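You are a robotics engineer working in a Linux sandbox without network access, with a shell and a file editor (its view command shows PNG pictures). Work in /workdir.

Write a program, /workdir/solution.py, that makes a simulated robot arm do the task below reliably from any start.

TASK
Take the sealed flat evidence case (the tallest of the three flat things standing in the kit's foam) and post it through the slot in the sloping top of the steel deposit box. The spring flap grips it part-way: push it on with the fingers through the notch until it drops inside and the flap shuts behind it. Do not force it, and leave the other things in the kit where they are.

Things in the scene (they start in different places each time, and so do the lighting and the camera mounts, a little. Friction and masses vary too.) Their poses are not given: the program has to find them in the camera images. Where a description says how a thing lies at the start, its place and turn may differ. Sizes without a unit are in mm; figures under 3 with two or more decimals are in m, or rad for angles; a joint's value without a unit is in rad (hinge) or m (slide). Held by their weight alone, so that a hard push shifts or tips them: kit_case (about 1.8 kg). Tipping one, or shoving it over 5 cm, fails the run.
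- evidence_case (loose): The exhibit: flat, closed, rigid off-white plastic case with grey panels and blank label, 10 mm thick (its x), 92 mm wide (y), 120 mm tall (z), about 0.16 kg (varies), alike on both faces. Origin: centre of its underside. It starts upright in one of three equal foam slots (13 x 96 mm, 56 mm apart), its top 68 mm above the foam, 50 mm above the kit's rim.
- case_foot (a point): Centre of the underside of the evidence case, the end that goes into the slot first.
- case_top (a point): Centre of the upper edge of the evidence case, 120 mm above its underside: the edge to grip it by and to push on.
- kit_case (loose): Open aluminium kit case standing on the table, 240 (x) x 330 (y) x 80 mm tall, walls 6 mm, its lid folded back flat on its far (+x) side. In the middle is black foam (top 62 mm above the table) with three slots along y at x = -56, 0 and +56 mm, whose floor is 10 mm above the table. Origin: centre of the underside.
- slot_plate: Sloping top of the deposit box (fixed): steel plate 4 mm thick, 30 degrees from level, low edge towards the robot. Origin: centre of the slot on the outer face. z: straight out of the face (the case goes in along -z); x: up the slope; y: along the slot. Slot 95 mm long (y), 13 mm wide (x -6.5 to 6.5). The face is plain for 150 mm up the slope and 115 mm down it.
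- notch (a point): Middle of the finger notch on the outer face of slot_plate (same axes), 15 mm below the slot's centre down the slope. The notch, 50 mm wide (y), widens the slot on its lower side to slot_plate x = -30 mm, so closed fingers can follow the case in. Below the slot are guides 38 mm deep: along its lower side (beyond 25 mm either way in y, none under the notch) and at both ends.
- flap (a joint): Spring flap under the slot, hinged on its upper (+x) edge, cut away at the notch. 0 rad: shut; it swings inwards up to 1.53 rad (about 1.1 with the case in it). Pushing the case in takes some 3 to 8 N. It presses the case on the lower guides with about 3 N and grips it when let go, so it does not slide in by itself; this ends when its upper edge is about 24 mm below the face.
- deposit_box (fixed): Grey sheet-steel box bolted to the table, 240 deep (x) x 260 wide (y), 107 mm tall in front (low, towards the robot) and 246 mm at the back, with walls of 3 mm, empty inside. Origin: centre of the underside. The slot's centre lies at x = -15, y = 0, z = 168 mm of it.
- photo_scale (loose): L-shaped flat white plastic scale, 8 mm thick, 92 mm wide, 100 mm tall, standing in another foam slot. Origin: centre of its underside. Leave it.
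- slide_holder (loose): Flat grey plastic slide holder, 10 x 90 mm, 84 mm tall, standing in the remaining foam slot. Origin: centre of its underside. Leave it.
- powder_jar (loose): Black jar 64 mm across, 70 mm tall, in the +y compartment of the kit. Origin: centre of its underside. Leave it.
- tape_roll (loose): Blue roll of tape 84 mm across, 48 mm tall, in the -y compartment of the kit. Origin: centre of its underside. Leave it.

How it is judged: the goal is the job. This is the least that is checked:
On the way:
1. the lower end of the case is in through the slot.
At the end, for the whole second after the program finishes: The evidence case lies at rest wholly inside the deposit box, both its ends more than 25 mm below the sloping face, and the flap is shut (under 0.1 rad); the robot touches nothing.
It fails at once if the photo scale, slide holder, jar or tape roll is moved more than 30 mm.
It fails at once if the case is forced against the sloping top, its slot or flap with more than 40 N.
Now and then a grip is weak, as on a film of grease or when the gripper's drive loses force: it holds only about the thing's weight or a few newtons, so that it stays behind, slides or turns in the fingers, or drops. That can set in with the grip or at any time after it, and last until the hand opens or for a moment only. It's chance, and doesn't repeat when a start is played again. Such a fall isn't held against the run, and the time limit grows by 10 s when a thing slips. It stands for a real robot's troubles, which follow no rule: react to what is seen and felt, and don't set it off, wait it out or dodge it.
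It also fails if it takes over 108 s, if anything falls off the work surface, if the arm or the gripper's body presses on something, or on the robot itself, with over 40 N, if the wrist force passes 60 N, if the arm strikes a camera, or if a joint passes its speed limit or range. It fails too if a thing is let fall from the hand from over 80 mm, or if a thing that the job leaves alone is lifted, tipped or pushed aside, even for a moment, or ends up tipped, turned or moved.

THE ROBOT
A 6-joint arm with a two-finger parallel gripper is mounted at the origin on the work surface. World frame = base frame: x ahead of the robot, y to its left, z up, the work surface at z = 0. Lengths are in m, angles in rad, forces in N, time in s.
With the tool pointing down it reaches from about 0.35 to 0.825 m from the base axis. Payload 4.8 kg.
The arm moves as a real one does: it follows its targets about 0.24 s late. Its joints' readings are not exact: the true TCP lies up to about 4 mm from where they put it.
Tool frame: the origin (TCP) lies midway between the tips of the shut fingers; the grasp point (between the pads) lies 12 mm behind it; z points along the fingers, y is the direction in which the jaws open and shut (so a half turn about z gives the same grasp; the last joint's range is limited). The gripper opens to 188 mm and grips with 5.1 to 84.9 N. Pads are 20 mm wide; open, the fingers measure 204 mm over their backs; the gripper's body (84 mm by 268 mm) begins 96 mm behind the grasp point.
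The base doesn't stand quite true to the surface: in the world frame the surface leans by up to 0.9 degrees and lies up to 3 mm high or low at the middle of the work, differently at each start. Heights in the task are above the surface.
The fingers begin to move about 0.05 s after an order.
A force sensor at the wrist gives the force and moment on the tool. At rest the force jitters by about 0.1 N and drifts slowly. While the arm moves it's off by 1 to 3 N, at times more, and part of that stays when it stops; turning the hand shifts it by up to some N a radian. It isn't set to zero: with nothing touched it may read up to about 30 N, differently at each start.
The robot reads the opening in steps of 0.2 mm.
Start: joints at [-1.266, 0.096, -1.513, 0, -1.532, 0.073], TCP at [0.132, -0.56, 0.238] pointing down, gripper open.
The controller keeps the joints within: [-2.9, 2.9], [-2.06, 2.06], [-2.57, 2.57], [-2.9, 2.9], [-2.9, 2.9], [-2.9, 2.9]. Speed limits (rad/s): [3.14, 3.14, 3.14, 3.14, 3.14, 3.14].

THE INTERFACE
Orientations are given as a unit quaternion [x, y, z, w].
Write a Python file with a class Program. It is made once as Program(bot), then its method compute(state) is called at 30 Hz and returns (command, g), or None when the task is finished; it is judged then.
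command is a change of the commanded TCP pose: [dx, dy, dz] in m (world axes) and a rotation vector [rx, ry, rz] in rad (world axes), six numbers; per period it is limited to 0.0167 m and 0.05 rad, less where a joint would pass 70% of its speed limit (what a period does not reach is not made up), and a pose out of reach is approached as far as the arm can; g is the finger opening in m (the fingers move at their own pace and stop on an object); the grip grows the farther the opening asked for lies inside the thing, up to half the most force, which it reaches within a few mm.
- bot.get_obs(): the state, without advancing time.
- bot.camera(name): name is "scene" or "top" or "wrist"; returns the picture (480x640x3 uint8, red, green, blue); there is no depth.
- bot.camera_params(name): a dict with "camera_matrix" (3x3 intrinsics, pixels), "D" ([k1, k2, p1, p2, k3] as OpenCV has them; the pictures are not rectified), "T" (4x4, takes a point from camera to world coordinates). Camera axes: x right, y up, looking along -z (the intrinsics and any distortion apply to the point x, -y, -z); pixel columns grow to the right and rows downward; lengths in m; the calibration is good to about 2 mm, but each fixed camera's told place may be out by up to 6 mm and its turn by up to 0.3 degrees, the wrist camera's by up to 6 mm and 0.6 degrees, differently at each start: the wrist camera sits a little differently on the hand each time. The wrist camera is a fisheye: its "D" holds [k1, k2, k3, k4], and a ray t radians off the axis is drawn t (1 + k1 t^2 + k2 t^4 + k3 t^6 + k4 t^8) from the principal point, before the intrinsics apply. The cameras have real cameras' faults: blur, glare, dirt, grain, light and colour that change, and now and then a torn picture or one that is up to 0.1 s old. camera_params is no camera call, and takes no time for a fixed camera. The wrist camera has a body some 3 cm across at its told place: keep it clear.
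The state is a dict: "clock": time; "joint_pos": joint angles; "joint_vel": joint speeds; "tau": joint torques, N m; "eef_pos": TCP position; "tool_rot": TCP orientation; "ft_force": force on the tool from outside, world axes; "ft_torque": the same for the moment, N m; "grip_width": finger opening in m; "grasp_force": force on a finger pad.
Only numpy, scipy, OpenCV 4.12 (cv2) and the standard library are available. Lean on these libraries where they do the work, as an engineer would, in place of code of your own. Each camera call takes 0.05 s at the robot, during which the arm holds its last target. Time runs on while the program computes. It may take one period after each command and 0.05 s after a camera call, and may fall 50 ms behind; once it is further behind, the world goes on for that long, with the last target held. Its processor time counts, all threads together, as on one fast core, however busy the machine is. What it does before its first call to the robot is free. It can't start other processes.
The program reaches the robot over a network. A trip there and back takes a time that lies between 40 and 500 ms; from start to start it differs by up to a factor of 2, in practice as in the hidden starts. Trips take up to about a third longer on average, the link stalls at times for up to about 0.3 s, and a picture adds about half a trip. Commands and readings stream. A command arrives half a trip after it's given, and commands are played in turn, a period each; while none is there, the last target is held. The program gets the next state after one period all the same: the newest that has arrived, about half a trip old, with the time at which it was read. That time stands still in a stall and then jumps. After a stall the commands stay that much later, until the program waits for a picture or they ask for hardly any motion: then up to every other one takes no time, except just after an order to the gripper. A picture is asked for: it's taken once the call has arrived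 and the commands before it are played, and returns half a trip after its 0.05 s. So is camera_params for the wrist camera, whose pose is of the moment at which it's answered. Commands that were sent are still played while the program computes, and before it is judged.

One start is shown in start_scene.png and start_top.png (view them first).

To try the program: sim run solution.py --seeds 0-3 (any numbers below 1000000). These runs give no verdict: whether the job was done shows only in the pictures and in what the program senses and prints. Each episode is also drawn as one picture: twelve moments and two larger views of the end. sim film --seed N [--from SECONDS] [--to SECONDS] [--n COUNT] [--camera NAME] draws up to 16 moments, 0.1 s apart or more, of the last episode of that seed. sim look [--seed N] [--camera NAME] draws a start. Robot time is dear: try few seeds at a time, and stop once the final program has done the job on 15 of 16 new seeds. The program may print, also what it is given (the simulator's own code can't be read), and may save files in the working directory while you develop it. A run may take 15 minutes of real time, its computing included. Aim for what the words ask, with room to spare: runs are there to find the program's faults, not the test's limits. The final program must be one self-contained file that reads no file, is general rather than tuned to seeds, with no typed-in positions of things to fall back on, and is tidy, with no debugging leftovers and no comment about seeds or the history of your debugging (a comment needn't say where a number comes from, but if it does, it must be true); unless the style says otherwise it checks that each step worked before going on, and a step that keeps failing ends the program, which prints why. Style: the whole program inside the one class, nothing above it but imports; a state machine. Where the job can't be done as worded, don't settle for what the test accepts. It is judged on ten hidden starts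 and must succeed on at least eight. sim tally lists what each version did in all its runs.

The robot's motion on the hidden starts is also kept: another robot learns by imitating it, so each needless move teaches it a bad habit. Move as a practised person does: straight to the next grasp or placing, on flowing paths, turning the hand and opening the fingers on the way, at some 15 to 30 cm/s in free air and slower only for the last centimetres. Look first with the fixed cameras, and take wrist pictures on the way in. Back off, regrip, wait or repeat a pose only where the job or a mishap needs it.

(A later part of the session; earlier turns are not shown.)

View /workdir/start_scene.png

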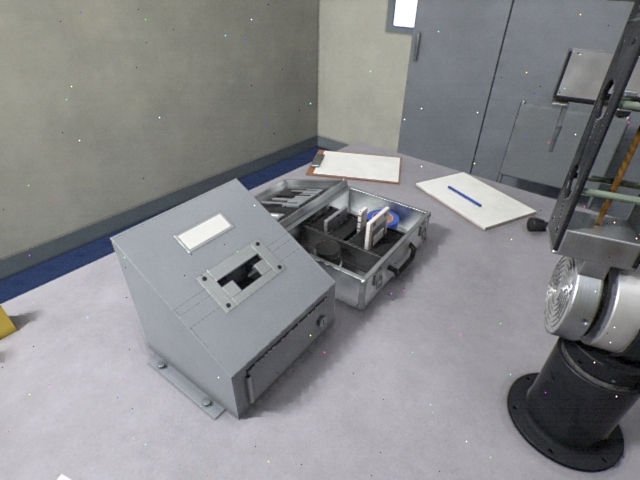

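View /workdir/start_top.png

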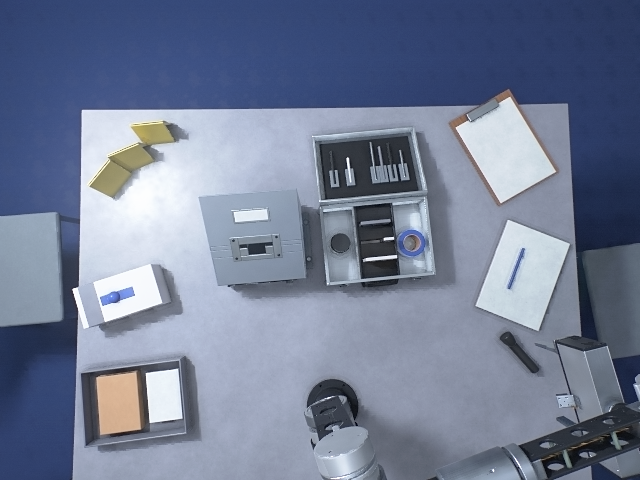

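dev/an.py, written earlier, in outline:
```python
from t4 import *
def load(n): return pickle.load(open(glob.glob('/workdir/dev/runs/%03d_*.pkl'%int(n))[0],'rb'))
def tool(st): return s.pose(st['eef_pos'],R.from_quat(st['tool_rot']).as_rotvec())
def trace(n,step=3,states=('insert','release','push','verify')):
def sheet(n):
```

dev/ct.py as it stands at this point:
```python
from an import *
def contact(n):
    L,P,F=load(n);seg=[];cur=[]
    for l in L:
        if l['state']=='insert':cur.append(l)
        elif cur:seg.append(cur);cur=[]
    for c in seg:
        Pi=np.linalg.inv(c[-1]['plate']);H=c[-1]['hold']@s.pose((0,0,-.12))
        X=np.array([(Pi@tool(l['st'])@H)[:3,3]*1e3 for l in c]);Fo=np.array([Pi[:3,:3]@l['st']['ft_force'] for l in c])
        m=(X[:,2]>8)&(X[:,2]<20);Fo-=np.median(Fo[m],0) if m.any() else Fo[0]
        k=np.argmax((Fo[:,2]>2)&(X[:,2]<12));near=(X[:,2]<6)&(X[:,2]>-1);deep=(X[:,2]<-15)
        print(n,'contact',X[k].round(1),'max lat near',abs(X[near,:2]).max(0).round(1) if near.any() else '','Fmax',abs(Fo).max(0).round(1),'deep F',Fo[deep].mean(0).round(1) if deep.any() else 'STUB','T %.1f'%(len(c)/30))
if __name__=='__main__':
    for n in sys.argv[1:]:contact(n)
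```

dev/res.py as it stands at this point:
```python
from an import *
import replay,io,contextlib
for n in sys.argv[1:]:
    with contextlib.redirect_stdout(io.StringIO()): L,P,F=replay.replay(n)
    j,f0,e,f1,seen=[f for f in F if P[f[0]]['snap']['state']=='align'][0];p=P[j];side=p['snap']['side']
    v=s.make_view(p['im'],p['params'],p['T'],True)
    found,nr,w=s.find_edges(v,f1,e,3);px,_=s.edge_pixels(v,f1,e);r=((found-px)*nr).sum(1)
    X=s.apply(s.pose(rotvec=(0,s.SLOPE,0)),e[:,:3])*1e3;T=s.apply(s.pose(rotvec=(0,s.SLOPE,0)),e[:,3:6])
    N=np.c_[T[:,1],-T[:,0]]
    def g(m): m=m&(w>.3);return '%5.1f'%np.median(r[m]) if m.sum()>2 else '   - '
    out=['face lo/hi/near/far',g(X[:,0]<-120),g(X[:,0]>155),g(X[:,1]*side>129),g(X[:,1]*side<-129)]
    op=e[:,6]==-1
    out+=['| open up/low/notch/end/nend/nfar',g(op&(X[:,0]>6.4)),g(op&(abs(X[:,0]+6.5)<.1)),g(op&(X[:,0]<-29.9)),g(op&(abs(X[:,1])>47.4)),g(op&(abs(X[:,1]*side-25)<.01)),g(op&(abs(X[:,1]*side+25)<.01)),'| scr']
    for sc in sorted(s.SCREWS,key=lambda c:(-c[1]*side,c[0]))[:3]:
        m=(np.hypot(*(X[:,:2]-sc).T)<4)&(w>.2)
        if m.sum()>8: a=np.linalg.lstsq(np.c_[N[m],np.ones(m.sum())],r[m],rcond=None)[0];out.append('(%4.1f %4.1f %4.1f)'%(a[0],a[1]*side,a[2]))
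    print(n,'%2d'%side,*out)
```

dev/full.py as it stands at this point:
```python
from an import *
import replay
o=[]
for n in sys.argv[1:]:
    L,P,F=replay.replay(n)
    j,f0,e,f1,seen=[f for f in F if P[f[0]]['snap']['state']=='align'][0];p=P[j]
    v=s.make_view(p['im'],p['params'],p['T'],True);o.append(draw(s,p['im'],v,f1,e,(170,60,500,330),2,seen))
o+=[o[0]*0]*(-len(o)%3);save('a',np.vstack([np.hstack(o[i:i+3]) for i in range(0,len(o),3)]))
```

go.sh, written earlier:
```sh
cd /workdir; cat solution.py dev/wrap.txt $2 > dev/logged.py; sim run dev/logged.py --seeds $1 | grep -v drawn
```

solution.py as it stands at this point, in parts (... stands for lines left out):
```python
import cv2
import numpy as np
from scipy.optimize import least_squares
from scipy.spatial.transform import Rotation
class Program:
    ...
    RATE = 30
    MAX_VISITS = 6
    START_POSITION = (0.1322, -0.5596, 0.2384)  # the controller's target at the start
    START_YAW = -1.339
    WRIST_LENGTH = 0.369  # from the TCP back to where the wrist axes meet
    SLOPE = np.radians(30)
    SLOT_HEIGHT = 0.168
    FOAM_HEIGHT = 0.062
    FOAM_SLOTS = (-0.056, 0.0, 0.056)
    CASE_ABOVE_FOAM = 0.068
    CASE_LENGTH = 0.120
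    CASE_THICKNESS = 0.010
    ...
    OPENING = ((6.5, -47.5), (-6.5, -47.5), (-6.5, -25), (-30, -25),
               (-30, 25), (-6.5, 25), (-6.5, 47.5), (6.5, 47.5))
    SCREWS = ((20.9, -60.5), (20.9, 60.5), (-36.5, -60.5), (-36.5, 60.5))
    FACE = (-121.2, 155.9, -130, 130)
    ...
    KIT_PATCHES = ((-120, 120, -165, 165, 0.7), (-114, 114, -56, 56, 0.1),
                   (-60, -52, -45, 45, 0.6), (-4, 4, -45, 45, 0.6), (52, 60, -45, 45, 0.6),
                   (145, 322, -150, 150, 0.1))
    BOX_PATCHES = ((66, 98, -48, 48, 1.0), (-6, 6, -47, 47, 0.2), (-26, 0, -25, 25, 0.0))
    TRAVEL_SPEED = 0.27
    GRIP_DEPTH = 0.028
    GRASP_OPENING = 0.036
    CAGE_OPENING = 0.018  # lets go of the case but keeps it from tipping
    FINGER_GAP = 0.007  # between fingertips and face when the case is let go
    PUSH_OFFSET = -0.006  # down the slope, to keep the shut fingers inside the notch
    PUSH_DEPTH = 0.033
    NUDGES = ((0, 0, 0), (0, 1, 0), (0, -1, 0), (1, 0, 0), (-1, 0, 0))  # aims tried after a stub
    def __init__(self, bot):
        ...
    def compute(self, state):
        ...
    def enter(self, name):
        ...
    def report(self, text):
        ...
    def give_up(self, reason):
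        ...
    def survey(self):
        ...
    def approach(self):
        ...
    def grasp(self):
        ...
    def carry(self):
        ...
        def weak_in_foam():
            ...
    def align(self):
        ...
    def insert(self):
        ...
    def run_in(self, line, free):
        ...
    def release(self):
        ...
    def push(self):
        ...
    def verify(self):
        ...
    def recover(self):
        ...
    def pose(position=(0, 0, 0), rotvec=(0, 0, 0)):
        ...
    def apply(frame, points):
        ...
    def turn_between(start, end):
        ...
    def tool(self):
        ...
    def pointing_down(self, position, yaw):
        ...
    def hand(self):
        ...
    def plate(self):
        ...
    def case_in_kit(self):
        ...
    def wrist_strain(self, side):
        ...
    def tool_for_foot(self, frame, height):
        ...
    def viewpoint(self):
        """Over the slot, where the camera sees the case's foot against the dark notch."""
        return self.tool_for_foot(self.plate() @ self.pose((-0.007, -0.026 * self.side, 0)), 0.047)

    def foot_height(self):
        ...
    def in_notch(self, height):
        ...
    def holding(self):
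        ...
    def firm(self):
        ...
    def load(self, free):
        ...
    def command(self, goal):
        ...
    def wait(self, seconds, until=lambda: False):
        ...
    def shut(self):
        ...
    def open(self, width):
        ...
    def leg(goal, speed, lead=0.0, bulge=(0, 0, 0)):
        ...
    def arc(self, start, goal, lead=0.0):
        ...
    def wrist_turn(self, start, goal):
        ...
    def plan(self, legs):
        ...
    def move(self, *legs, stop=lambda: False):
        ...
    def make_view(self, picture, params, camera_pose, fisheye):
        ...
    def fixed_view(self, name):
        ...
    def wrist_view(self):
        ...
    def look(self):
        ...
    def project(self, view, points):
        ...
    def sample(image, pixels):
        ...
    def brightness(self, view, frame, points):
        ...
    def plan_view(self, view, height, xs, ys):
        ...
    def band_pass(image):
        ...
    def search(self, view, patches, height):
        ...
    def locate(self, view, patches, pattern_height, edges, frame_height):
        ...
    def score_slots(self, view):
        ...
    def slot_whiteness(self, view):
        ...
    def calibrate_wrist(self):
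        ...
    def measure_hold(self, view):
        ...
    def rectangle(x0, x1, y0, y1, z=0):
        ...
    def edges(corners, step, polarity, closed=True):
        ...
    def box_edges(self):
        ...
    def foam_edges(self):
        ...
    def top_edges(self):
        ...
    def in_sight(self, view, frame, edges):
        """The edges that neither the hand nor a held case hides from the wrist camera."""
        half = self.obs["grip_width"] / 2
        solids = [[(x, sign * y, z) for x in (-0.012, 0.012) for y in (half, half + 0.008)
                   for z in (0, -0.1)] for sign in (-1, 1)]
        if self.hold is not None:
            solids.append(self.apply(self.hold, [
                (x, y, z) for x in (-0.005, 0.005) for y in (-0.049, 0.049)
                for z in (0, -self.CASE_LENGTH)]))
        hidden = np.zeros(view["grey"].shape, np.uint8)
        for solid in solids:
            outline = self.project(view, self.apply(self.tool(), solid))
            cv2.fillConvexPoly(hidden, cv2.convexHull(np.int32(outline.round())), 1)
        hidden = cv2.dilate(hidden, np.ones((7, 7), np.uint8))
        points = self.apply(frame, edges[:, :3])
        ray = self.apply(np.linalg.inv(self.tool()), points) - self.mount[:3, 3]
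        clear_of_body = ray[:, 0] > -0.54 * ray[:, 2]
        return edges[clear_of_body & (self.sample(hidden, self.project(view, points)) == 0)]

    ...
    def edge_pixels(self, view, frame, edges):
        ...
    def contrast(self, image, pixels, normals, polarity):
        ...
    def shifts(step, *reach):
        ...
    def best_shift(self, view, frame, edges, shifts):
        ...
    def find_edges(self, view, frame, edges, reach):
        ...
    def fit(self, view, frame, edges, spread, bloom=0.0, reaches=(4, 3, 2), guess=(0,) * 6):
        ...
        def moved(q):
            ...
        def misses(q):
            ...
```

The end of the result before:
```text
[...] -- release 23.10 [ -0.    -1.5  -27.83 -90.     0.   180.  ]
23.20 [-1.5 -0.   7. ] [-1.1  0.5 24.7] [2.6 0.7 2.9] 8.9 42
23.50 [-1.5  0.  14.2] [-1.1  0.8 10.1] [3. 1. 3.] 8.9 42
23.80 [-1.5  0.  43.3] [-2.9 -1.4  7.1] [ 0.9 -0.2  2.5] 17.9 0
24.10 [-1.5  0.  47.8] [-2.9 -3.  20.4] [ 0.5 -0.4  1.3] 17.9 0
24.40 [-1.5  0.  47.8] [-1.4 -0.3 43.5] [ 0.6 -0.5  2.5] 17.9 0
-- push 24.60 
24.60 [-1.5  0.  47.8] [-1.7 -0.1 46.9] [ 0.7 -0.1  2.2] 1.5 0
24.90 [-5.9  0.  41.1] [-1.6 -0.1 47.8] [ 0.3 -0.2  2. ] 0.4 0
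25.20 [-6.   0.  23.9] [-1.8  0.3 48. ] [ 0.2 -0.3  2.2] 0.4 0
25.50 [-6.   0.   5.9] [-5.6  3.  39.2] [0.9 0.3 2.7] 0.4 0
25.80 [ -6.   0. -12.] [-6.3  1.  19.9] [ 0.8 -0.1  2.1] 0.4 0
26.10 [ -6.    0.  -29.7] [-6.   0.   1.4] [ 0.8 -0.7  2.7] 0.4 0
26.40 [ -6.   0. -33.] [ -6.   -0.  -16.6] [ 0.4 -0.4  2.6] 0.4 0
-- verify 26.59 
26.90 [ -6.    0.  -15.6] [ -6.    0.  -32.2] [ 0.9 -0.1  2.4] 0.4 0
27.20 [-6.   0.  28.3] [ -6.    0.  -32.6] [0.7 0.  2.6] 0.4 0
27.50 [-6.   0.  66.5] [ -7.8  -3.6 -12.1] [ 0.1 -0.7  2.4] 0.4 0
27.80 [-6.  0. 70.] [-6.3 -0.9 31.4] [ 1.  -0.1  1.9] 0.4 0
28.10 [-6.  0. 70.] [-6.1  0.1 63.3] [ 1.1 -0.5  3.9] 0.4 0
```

```bash
cd /workdir/dev; python3 - <<'E'
from an import *
img=np.full((900,1500,3),255,'u1')
for r,n in enumerate((34,35,36,14,15,22)):
    L,P,F=load(n);X=np.array([l['st']['eef_pos'] for l in L]);t=np.array([l['st']['clock'] for l in L]);S=np.array([l['state'] or '' for l in L])
    v=np.linalg.norm(X[4:]-X[:-4],axis=1)/np.maximum(t[4:]-t[:-4],1e-3)
    print(n,'zmax approach %.3f carry %.3f'%(X[S=='approach',2].max(),X[S=='carry',2].max()),'vmax %.2f'%v.max(),'q6 %.2f'%max(abs(l['st']['joint_pos'][5]) for l in L),'q3 %.2f'%min(l['st']['joint_pos'][2] for l in L))
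    c=[(255,0,0),(0,150,0),(0,0,255),(200,120,0),(150,0,150),(0,150,150)][r]
    cv2.polylines(img,[np.int32(np.c_[250-X[:,1]*600,450-X[:,0]*600])],0,c,1,16);cv2.polylines(img,[np.int32(np.c_[250-X[:,1]*600,850-X[:,2]*600])],0,c,1,16)
    cv2.polylines(img,[np.int32(np.c_[680+t[2:-2]*32,140+150*r-v*400])],0,c,1,16)
save('a',img)
E
```

View /workdir/dev/a.png

```text
34 zmax approach 0.236 carry 0.321 vmax 0.27 q6 2.66 q3 -2.13
35 zmax approach 0.236 carry 0.279 vmax 0.28 q6 2.24 q3 -2.10
36 zmax approach 0.238 carry 0.292 vmax 0.27 q6 1.80 q3 -2.10
14 zmax approach 0.236 carry 0.283 vmax 0.28 q6 1.88 q3 -2.20
15 zmax approach 0.238 carry 0.298 vmax 0.26 q6 1.74 q3 -2.05
22 zmax approach 0.236 carry 0.282 vmax 0.28 q6 2.51 q3 -2.05
```

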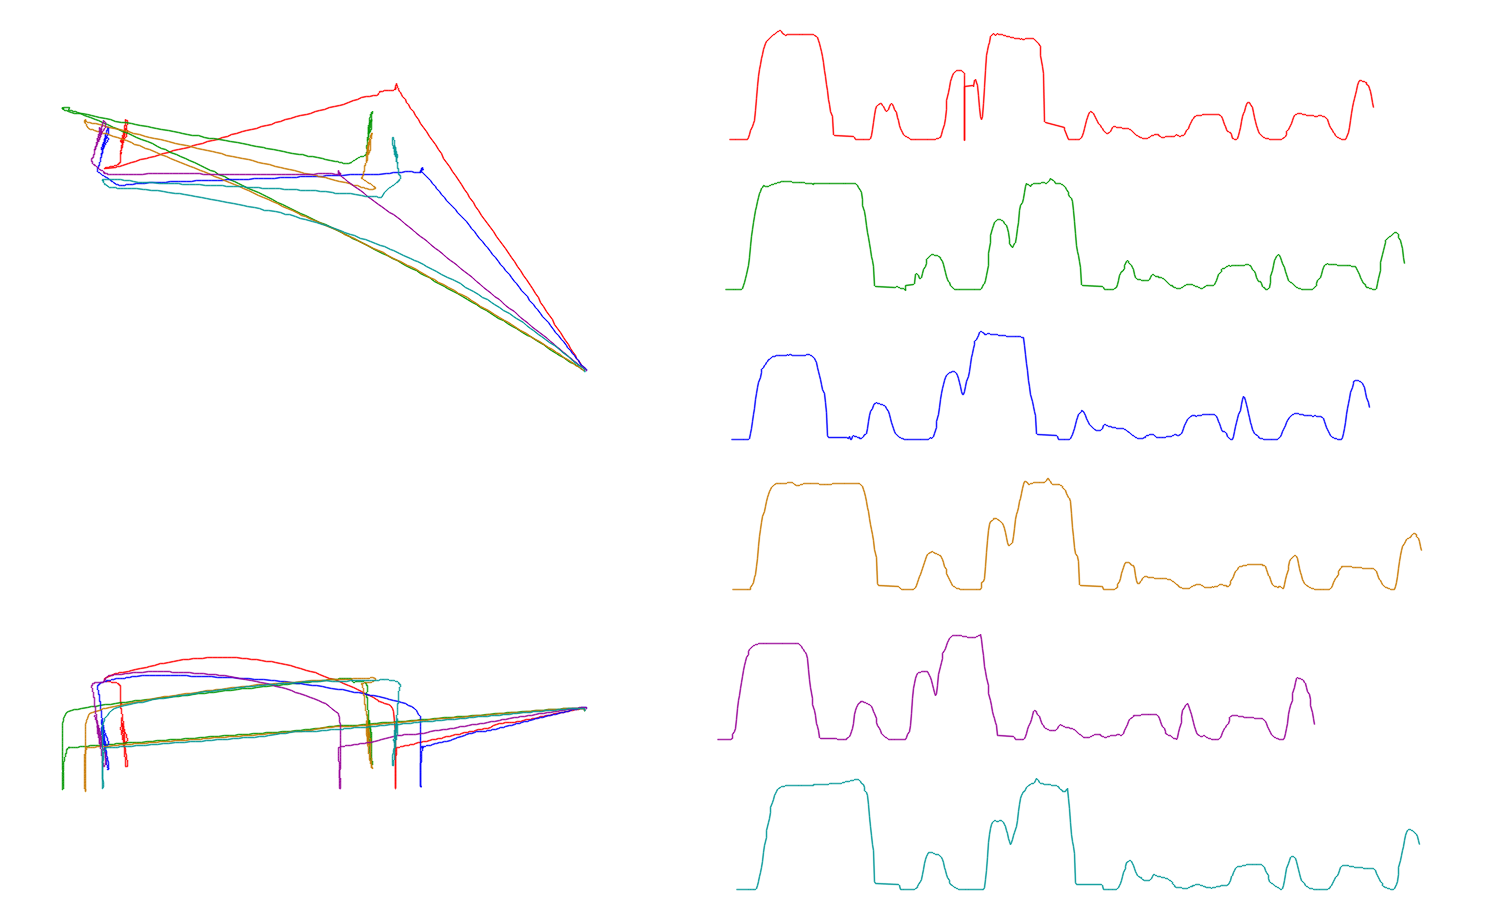

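```bash
cd /workdir; sim run solution.py --seeds 200-207 | grep -v -e printed | sed 's/(forces.*limit)//'
```

```text
seed 200: ran (30.74 s, 0.14 s of it while the program computed)
  peaks : {'wrist_N': 24.69, 'joint_speed': 0.23}
     16.0 s, insert: the case catches with 12 N, backing out
     29.2 s, verify: the case is in the box and the slot is clear
seed 201: ran (23.22 s, 0.17 s of it while the program computed)
  peaks : {'wrist_N': 7.62, 'joint_speed': 0.26}
     21.8 s, verify: the case is in the box and the slot is clear
seed 202: ran (23.93 s, 0.28 s of it while the program computed)
  peaks : {'wrist_N': 8.11, 'joint_speed': 0.38}
     22.5 s, verify: the case is in the box and the slot is clear
seed 203: ran (23.51 s, 0.34 s of it while the program computed)
  peaks : {'wrist_N': 8.82, 'joint_speed': 0.26}
     22.1 s, verify: the case is in the box and the slot is clear
seed 204: ran (25.45 s, 0.22 s of it while the program computed)
  peaks : {'wrist_N': 8.32, 'joint_speed': 0.24}
      8.2 s, carry: the grip is weak, taking hold anew
     24.0 s, verify: the case is in the box and the slot is clear
seed 205: ran (23.68 s, 0.31 s of it while the program computed)
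  peaks : {'wrist_N': 7.4, 'joint_speed': 0.22}
     22.2 s, verify: the case is in the box and the slot is clear
seed 206: ran (25.05 s, 0.14 s of it while the program computed)
  peaks : {'wrist_N': 9.55, 'joint_speed': 0.31}
     23.5 s, verify: the case is in the box and the slot is clear
seed 207: ran (26.94 s, 0.18 s of it while the program computed)
  peaks : {'wrist_N': 7.59, 'joint_speed': 0.28}
      8.9 s, carry: the grip is weak, taking hold anew
     25.5 s, verify: the case is in the box and the slot is clear
seed 200 drawn, picture: /workdir/pics/film_63_200.png
seed 201 drawn, picture: /workdir/pics/film_63_201.png
seed 202 drawn, picture: /workdir/pics/film_63_202.png
seed 203 drawn, picture: /workdir/pics/film_63_203.png
seed 204 drawn, picture: /workdir/pics/film_63_204.png
seed 205 drawn, picture: /workdir/pics/film_63_205.png
seed 206 drawn, picture: /workdir/pics/film_63_206.png
seed 207 drawn, picture: /workdir/pics/film_63_207.png
8 run
```

```bash
cd /workdir/dev; sh go.sh 200-200; python3 ct.py 38; python3 replay.py 38; python3 res.py 38; python3 an.py t 38 | sed -n 5,52p; python3 - <<'E'
from an import *
o=sheet(38);save('a',np.hstack([cv2.resize(x,None,fx=1.3,fy=1.3) for x in o]))
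E
```

View /workdir/dev/a.png

```text
seed 200: ran (33.16 s, 0.36 s of it while the program computed)
  peaks (forces smoothed over 0.04 s; joint_speed as a share of its limit): {'wrist_N': 24.98, 'joint_speed': 0.23}
  printed:
    LOG 038_21636
      9.1 s, carry: the grip is weak, taking hold anew
     18.4 s, insert: the case catches with 14 N, backing out
     31.6 s, verify: the case is in the box and the slot is clear
1 run
38 contact [-0.   0.1 -2.6] max lat near [3.7 3.3] Fmax [ 4.7  7.1 26.3] deep F STUB T 4.4
38 contact [ 0.1  0.  -7.8] max lat near [0.3 0.4] Fmax [2.2 4.3 5.2] deep F [-1.4  0.6  2.5] T 4.8
38 -1 grasp [0.96, 1.0] kit [ 6.19  4.88 -0.62  0.05] case [55.26  2.88 68.    0.16] [1.  0.7 1.9] vs used [0. 0. 0.]
      insert [0.89, 0.89] box [ 2.19  3.68  4.04 -0.09 -0.44 -0.14] hold [  0.96  -0.12 -27.86] [ 0.01 -0.13  0.2 ]
      insert [0.88, 0.92] box [-1.1   0.54  1.1   0.4  -0.45  0.6 ] hold [  1.02  -0.14 -27.76] [ 0.   -0.14 -0.26]
      white -0.31
38 -1 face lo/hi/near/far  -0.1   0.5  -0.1   0.0 | open up/low/notch/end/nend/nfar  -0.3  -0.4  -0.3  -0.2  -0.4    -  | scr ( 0.1 -0.2 -0.4) (-0.3 -0.2 -0.2)
-- grasp 9.75 
-- carry 11.07 [  0.   0. -28. -90.   0. 180.]
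-- align 13.94 [  0.   0. -28. -90.   0. 180.]
-- insert 14.42 [   0.96   -0.12  -27.86  -90.01    0.13 -179.8 ]
15.25 [-9.6 20.5 43.1] [-10.3  21.7  44.8] [0. 0. 0.] 9.7 42
15.35 [-7.  14.8 40.6] [-10.3  21.7  44.8] [0.2 0.4 0.1] 9.7 42
15.45 [-3.2  6.8 37.9] [-10.3  21.6  44.8] [-0.   0.1  0.2] 9.7 42
15.55 [-0.5  1.2 35.1] [-10.3  21.6  44.8] [0.3 0.3 0.2] 9.7 42
15.65 [ 0.   0.  32.3] [-10.2  21.6  44.8] [0.2 0.2 0.3] 9.7 42
15.74 [ 0.   0.  29.5] [-10.2  21.6  44.8] [0.  0.3 0.2] 9.7 42
15.84 [ 0.   0.  26.7] [-9.6 21.2 44.8] [-0.3  0.3 -0.1] 9.7 42
15.95 [ 0.   0.  23.9] [-10.   19.2  42.1] [-0.9  0.1  1.1] 9.7 42
16.05 [ 0.   0.  21.1] [-8.6 15.4 38.8] [-0.3  1.5  0. ] 9.7 42
16.15 [ 0.   0.  18.3] [-4.7  9.1 36.9] [ 0.7 -0.3  0.1] 9.7 42
16.25 [ 0.   0.  15.5] [-2.8  3.9 34.8] [0.2 0.2 0.2] 9.7 42
16.35 [-0.   0.  12.7] [-2.   0.3 32.5] [-0.5 -1.3  0.3] 9.7 42
16.45 [0.  0.  9.9] [-1.2 -0.3 29.9] [-0.3  0.  -0.2] 9.7 42
16.55 [0.  0.  7.1] [-0.1 -1.4 27.9] [ 0.1  0.2 -0. ] 9.7 42
16.64 [0.  0.  4.3] [ 0.9 -2.4 26.2] [-0.4  0.  -0.2] 9.7 42
16.75 [0.  0.  1.9] [ 2.5 -2.5 24. ] [0.2 0.7 0.7] 9.7 42
16.85 [0.  0.  0.4] [ 2.3 -1.8 20.9] [0.3 0.1 0.5] 9.7 42
16.95 [ 0.   0.  -0.1] [ 1.3 -0.9 17.2] [0.2 0.1 0.2] 9.7 42
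17.05 [-0.   0.  -0.3] [ 0.8 -0.4 13.9] [0.5 0.1 0.3] 9.7 42
17.15 [ 0.   0.  -0.4] [ 0.5  0.  10.8] [-0.2  0.4  0.5] 9.7 42
17.25 [ 0.   0.  -0.4] [0.3 0.2 7.8] [ 0.1  0.4 -0.1] 9.7 42
17.35 [ 0.   0.  -0.5] [0.2 0.3 5. ] [-0.5 -0.1  0.3] 9.7 42
17.44 [ 0.   0.  -1.6] [0.1 0.4 3. ] [-0.3  0.1  0.4] 9.7 42
17.55 [ 0.   0.  -3.2] [0.1 0.4 1.4] [-0.2  0.4  0.2] 9.7 42
17.65 [ 0.   0.  -4.8] [0.1 0.4 0.6] [-0.1  0.1  0.1] 9.7 42
17.74 [ 0.  0. -6.] [0.1 0.4 0.2] [0.  0.3 0.4] 9.7 42
17.85 [ 0.   0.  -6.7] [ 0.1  0.4 -0.1] [-0.2  0.4  0. ] 9.7 42
17.94 [ 0.   0.  -7.1] [ 0.1  0.4 -0.2] [-0.1  0.3  0. ] 9.7 42
18.05 [ 0.   0.  -7.3] [ 0.1  0.1 -0.8] [0.2 0.1 0.1] 9.7 42
18.15 [ 0.   0.  -7.7] [-0.   0.1 -1.8] [-0.3 -0.  -0. ] 9.7 42
18.25 [-0.   0.  -8.5] [ 0.2  0.1 -2.6] [-0.4  1.6  4.6] 9.7 42
18.34 [ 0.   0.  -9.2] [ 0.7  0.3 -3. ] [-0.9  3.1 10.9] 9.7 42
18.45 [ 0.   0.  -8.3] [ 0.9  0.4 -3.3] [-2.1  4.2 16. ] 9.7 42
18.55 [ 0.   0.  -3.6] [ 1.   0.5 -3.5] [-3.1  4.9 19.2] 9.7 43
18.65 [0.  0.  2.9] [ 1.   0.6 -3.6] [-3.2  5.7 21.2] 9.7 43
18.75 [-0.   0.   9.4] [ 1.1  0.6 -3.7] [-3.3  6.6 23.2] 9.7 43
18.85 [-0.   0.  14.1] [ 1.2  0.7 -3.9] [-4.   6.6 26.5] 9.7 43
18.95 [-0.4  1.5 16.9] [ 1.4  0.8 -4. ] [-4.2  7.  26.2] 9.7 43
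19.04 [-1.5  5.7 22. ] [ 1.4  0.8 -4. ] [-4.3  6.8 26. ] 9.7 43
19.15 [-2.8 10.6 28. ] [ 1.4  0.8 -4. ] [-4.4  6.8 25.7] 9.7 43
19.25 [-4.2 15.4 34. ] [ 0.6  0.3 -3.5] [-0.9  1.1  8.7] 9.7 42
19.34 [-5.5 20.3 40. ] [-1.9  2.1 -1.9] [-0.2  1.5 -0.9] 9.7 42
19.44 [-6.6 24.5 45.1] [-3.7  3.2  2.6] [-0.2  0.7 -0.5] 9.7 42
19.54 [-7.  26.  46.9] [-2.6  2.8  8.6] [ 0.2 -0.   0.1] 9.7 42
```

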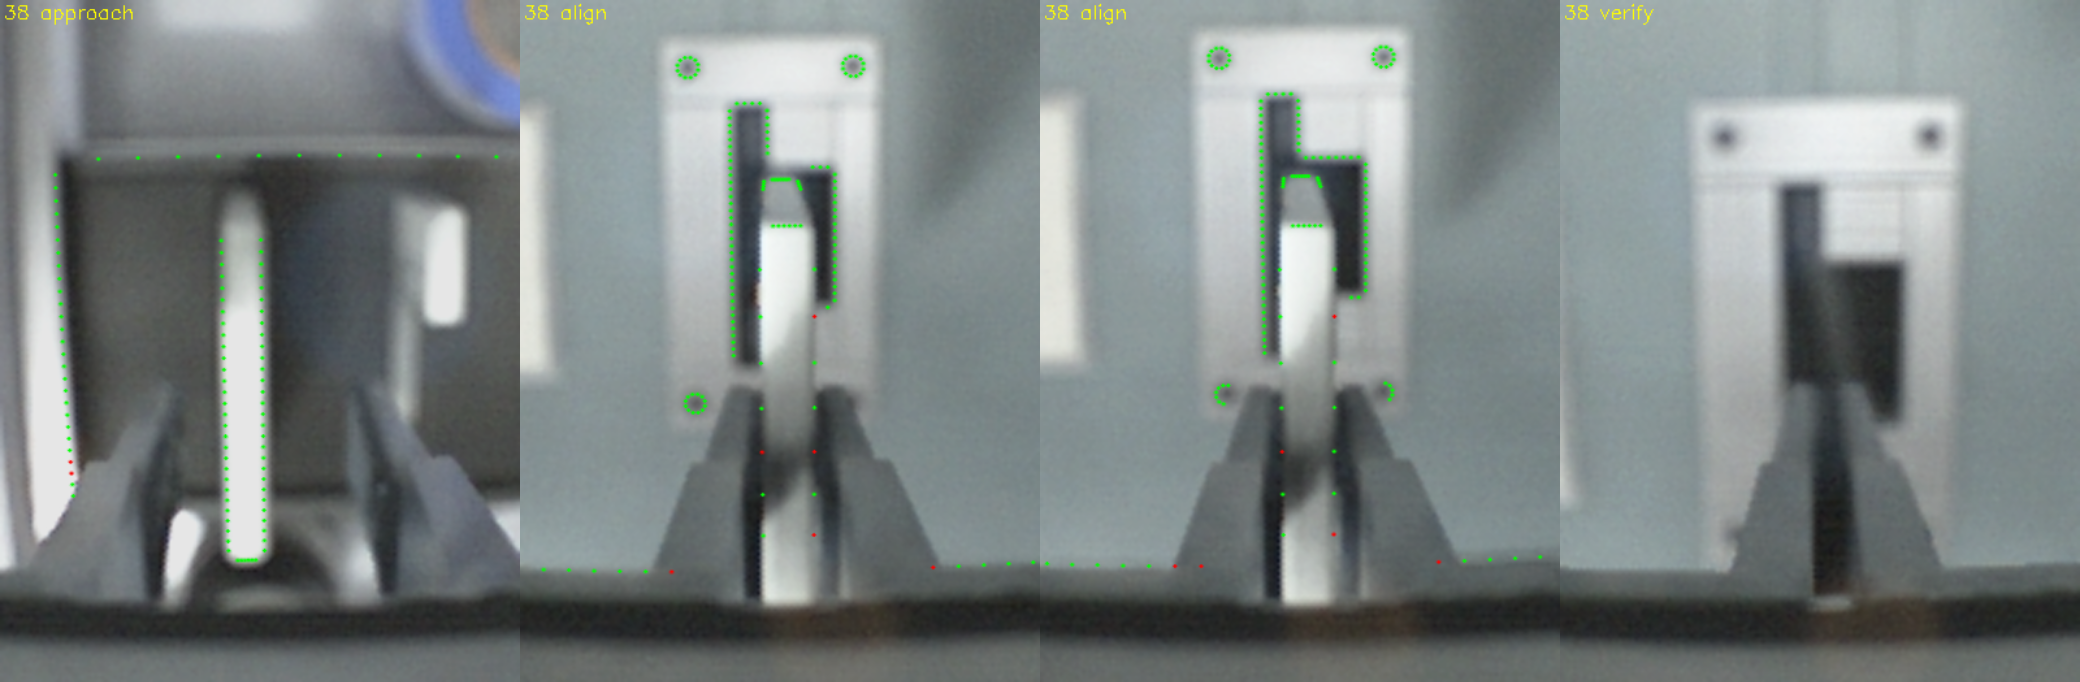

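```bash
cd /workdir; python3 - <<'E'
s=open('solution.py').read()
def rep(a,b):
    global s
    assert s.count(a)==1,a
    s=s.replace(a,b)
rep("(-0.007, -0.026 * self.side, 0)","(-0.008, -0.033 * self.side, 0)")
rep('''        ray = self.apply(np.linalg.inv(self.tool()), points) - self.mount[:3, 3]
        clear_of_body = ray[:, 0] > -0.54 * ray[:, 2]
''','''        camera = self.mount[:3, 3]
        ray = self.apply(np.linalg.inv(self.tool()), points) - camera
        # Where each line of sight passes the finger carriages, 100 mm behind the tips.
        clear_of_body = camera[0] + ray[:, 0] * (-0.1 - camera[2]) / ray[:, 2] > 0.019
''')
open('solution.py','w').write(s)
E
cd dev; python3 full.py 38 0 2 3 5 6 8 9 35 | grep -v white | cut -c1-150; sh go.sh 200-200; python3 ct.py 39; python3 replay.py 39 > /tmp/r; cat /tmp/r; python3 full.py 38 0 2 3 5 6 8 9 39 >/dev/null
```

View /workdir/dev/a.png

```text
38 -1 grasp [0.96, 1.0] kit [ 6.19  4.88 -0.62  0.05] case [55.26  2.88 68.    0.16] [1.  0.7 1.9] vs used [0. 0. 0.]
      insert [0.89, 0.89] box [ 2.11  3.69  4.16 -0.03 -0.51 -0.08] hold [  0.96  -0.12 -27.86] [ 0.01 -0.13  0.2 ]
      insert [0.91, 0.92] box [-0.56  0.5   0.13  0.06 -0.19  0.03] hold [  1.02  -0.14 -27.76] [ 0.   -0.14 -0.26]
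0 1 grasp [0.92, 1.0] kit [  5.68 -10.3   -0.95  -0.31] case [-55.31  -1.84  68.     0.53] [2.1 0.4 0.9] vs used [ 0.01 -0.03 -1.41]
      insert [0.99, 0.75] box [ 1.37 -2.3   1.42  0.26  0.37  0.29] hold [ -1.43   0.05 -27.96] [-0.    0.01  0.26]
2 1 grasp [0.95, 1.0] kit [ 2.22  2.66 -0.69  0.28] case [-57.53   1.85  68.    -0.05] [2.1 0.9 0.3] vs used [-0.15 -1.   -1.84]
      insert [0.73, 0.81] box [-0.46  1.33 -2.92 -0.5  -0.2   0.18] hold [ -3.48   0.18 -27.99] [-0.    0.01  0.36]
      insert [0.75, 0.75] box [-0.64 -1.22  1.4  -0.04 -0.07  0.12] hold [ -4.2    0.22 -28.15] [0.   0.06 2.52]
3 1 grasp [0.99, 1.0] kit [ 3.63  0.93 -1.84  0.23] case [56.69  0.24 68.   -0.01] [0.4 1.2 2.1] vs used [ 0.35 -0.95 -1.8 ]
      insert [0.97, 0.86] box [-2.99  0.39  2.91  0.16 -0.1   0.71] hold [ -3.53  -0.02 -28.06] [-0.   -0.03  1.04]
      insert [0.99, 0.86] box [-0.26 -0.83  1.49  0.07  0.04  0.48] hold [ -3.52  -0.1  -28.  ] [ 0.01 -0.02  1.04]
      insert [0.98, 0.86] box [ 0.98 -0.05 -1.56  0.43  0.32  0.39] hold [ -3.51  -0.08 -28.01] [ 0.01 -0.03  1.03]
      insert [0.98, 0.86] box [ 0.61 -0.08 -0.39  0.32  0.28  0.38] hold [ -3.52  -0.09 -28.  ] [ 0.01 -0.02  1.03]
      insert [0.98, 0.86] box [ 0.36 -0.05  0.04  0.12  0.24  0.18] hold [ -3.48  -0.11 -27.99] [ 0.01 -0.02  1.01]
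      insert [0.96, 0.86] box [ 0.17 -0.19  0.28  0.06  0.16  0.09] hold [ -3.45  -0.1  -27.99] [ 0.01 -0.02  1.  ]
5 -1 grasp [0.97, 1.0] kit [4.94 3.53 1.9  0.42] case [ 0.35  1.3  68.   -0.07] [1.2 2.1 0.5] vs used [ 0.02  0.82 -1.9 ]
      insert [0.99, 0.81] box [ 3.73 -0.15  4.76 -0.01  0.17 -0.18] hold [ -1.12  -0.01 -27.93] [-0.   0.  -0.4]
      insert [0.97, 0.78] box [-0.26  0.28 -0.1  -0.01  0.08 -0.31] hold [ -1.09  -0.01 -27.93] [-0.    0.01 -0.37]
      insert [0.99, 0.81] box [-0.16 -0.34 -0.18 -0.11 -0.02 -0.18] hold [ -1.05  -0.01 -27.92] [-0.   -0.   -0.35]
      insert [0.98, 0.78] box [ 0.16 -0.04  0.11  0.03 -0.02 -0.05] hold [ -1.03  -0.01 -27.91] [-0.   -0.   -0.33]
      insert [0.98, 0.78] box [-0.36 -0.05 -0.11  0.11 -0.12 -0.02] hold [ -1.03  -0.01 -27.91] [-0.    0.   -0.34]
      insert [0.99, 0.78] box [-0.02 -0.16  0.63  0.02 -0.09 -0.03] hold [ -1.05  -0.01 -27.92] [-0.    0.   -0.34]
6 -1 grasp [0.93, 1.0] kit [ 3.58  5.62  0.48 -0.44] case [ 0.63  2.16 68.    0.3 ] [0.6 1.9 1.3] vs used [-0.    0.98 -1.63]
      insert [0.82, 0.97] box [ 0.77  0.63  3.68 -0.4   0.12 -0.06] hold [ -0.45   0.02 -27.91] [ 0.01  0.03 -0.04]
8 -1 grasp [0.97, 1.0] kit [-1.36  4.81 -1.    0.16] case [ 0.46  1.3  68.   -0.06] [0.6 2.3 1.3] vs used [ 0.    0.83 -1.8 ]
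      insert [0.97, 0.83] box [ 2.34  1.93  1.84 -0.01  0.11 -0.23] hold [ -1.39   0.   -27.85] [-0.    0.   -0.23]
      insert [0.96, 0.81] box [-0.96 -0.1  -0.52 -0.11 -0.01 -0.12] hold [ -1.37   0.05 -27.67] [-0.01 -0.04 -0.24]
9 -1 grasp [0.97, 1.0] kit [-4.9  -2.2   0.19 -0.16] case [ 1.15  0.94 68.    0.22] [0.6 2.  1.5] vs used [-0.11  0.95 -1.76]
      insert [0.91, 0.78] box [-3.26  3.35 -0.36  0.2   0.73  0.13] hold [ -2.71  -0.13 -28.05] [ 0.02 -0.05 -0.49]
35 -1 grasp [0.97, 0.86] kit [-0.23  6.6  -2.06  0.25] case [-1.4   3.04 68.   -0.03] [1.5 1.9 0.8] vs used [-0.  0.  0.]
      insert [0.78, 0.94] box [ 2.58  3.46  6.01  0.2  -0.1  -0.4 ] hold [ -0.19  -0.12 -27.76] [ 0.01 -0.06 -0.14]
seed 200: ran (25.12 s, 0.24 s of it while the program computed)
  peaks (forces smoothed over 0.04 s; joint_speed as a share of its limit): {'wrist_N': 9.42, 'joint_speed': 0.23}
  printed:
    LOG 039_22546
     23.6 s, verify: the case is in the box and the slot is clear
1 run
39 contact [ 0.1  0.  -7.4] max lat near [0.5 0.6] Fmax [3.4 1.7 5.6] deep F [-2.3  0.5  2. ] T 4.7
39 -1 grasp [0.96, 1.0] kit [ 6.15  4.87 -0.59  0.06] case [55.29  2.85 68.    0.12] [1.  0.7 1.9] vs used [ 0. -0.  0.]
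      insert [0.9, 0.92] box [ 2.01  3.64  4.21 -0.   -0.48 -0.05] hold [  0.78  -0.11 -27.86] [ 0.01 -0.14 -0.4 ]
      white -0.32
```

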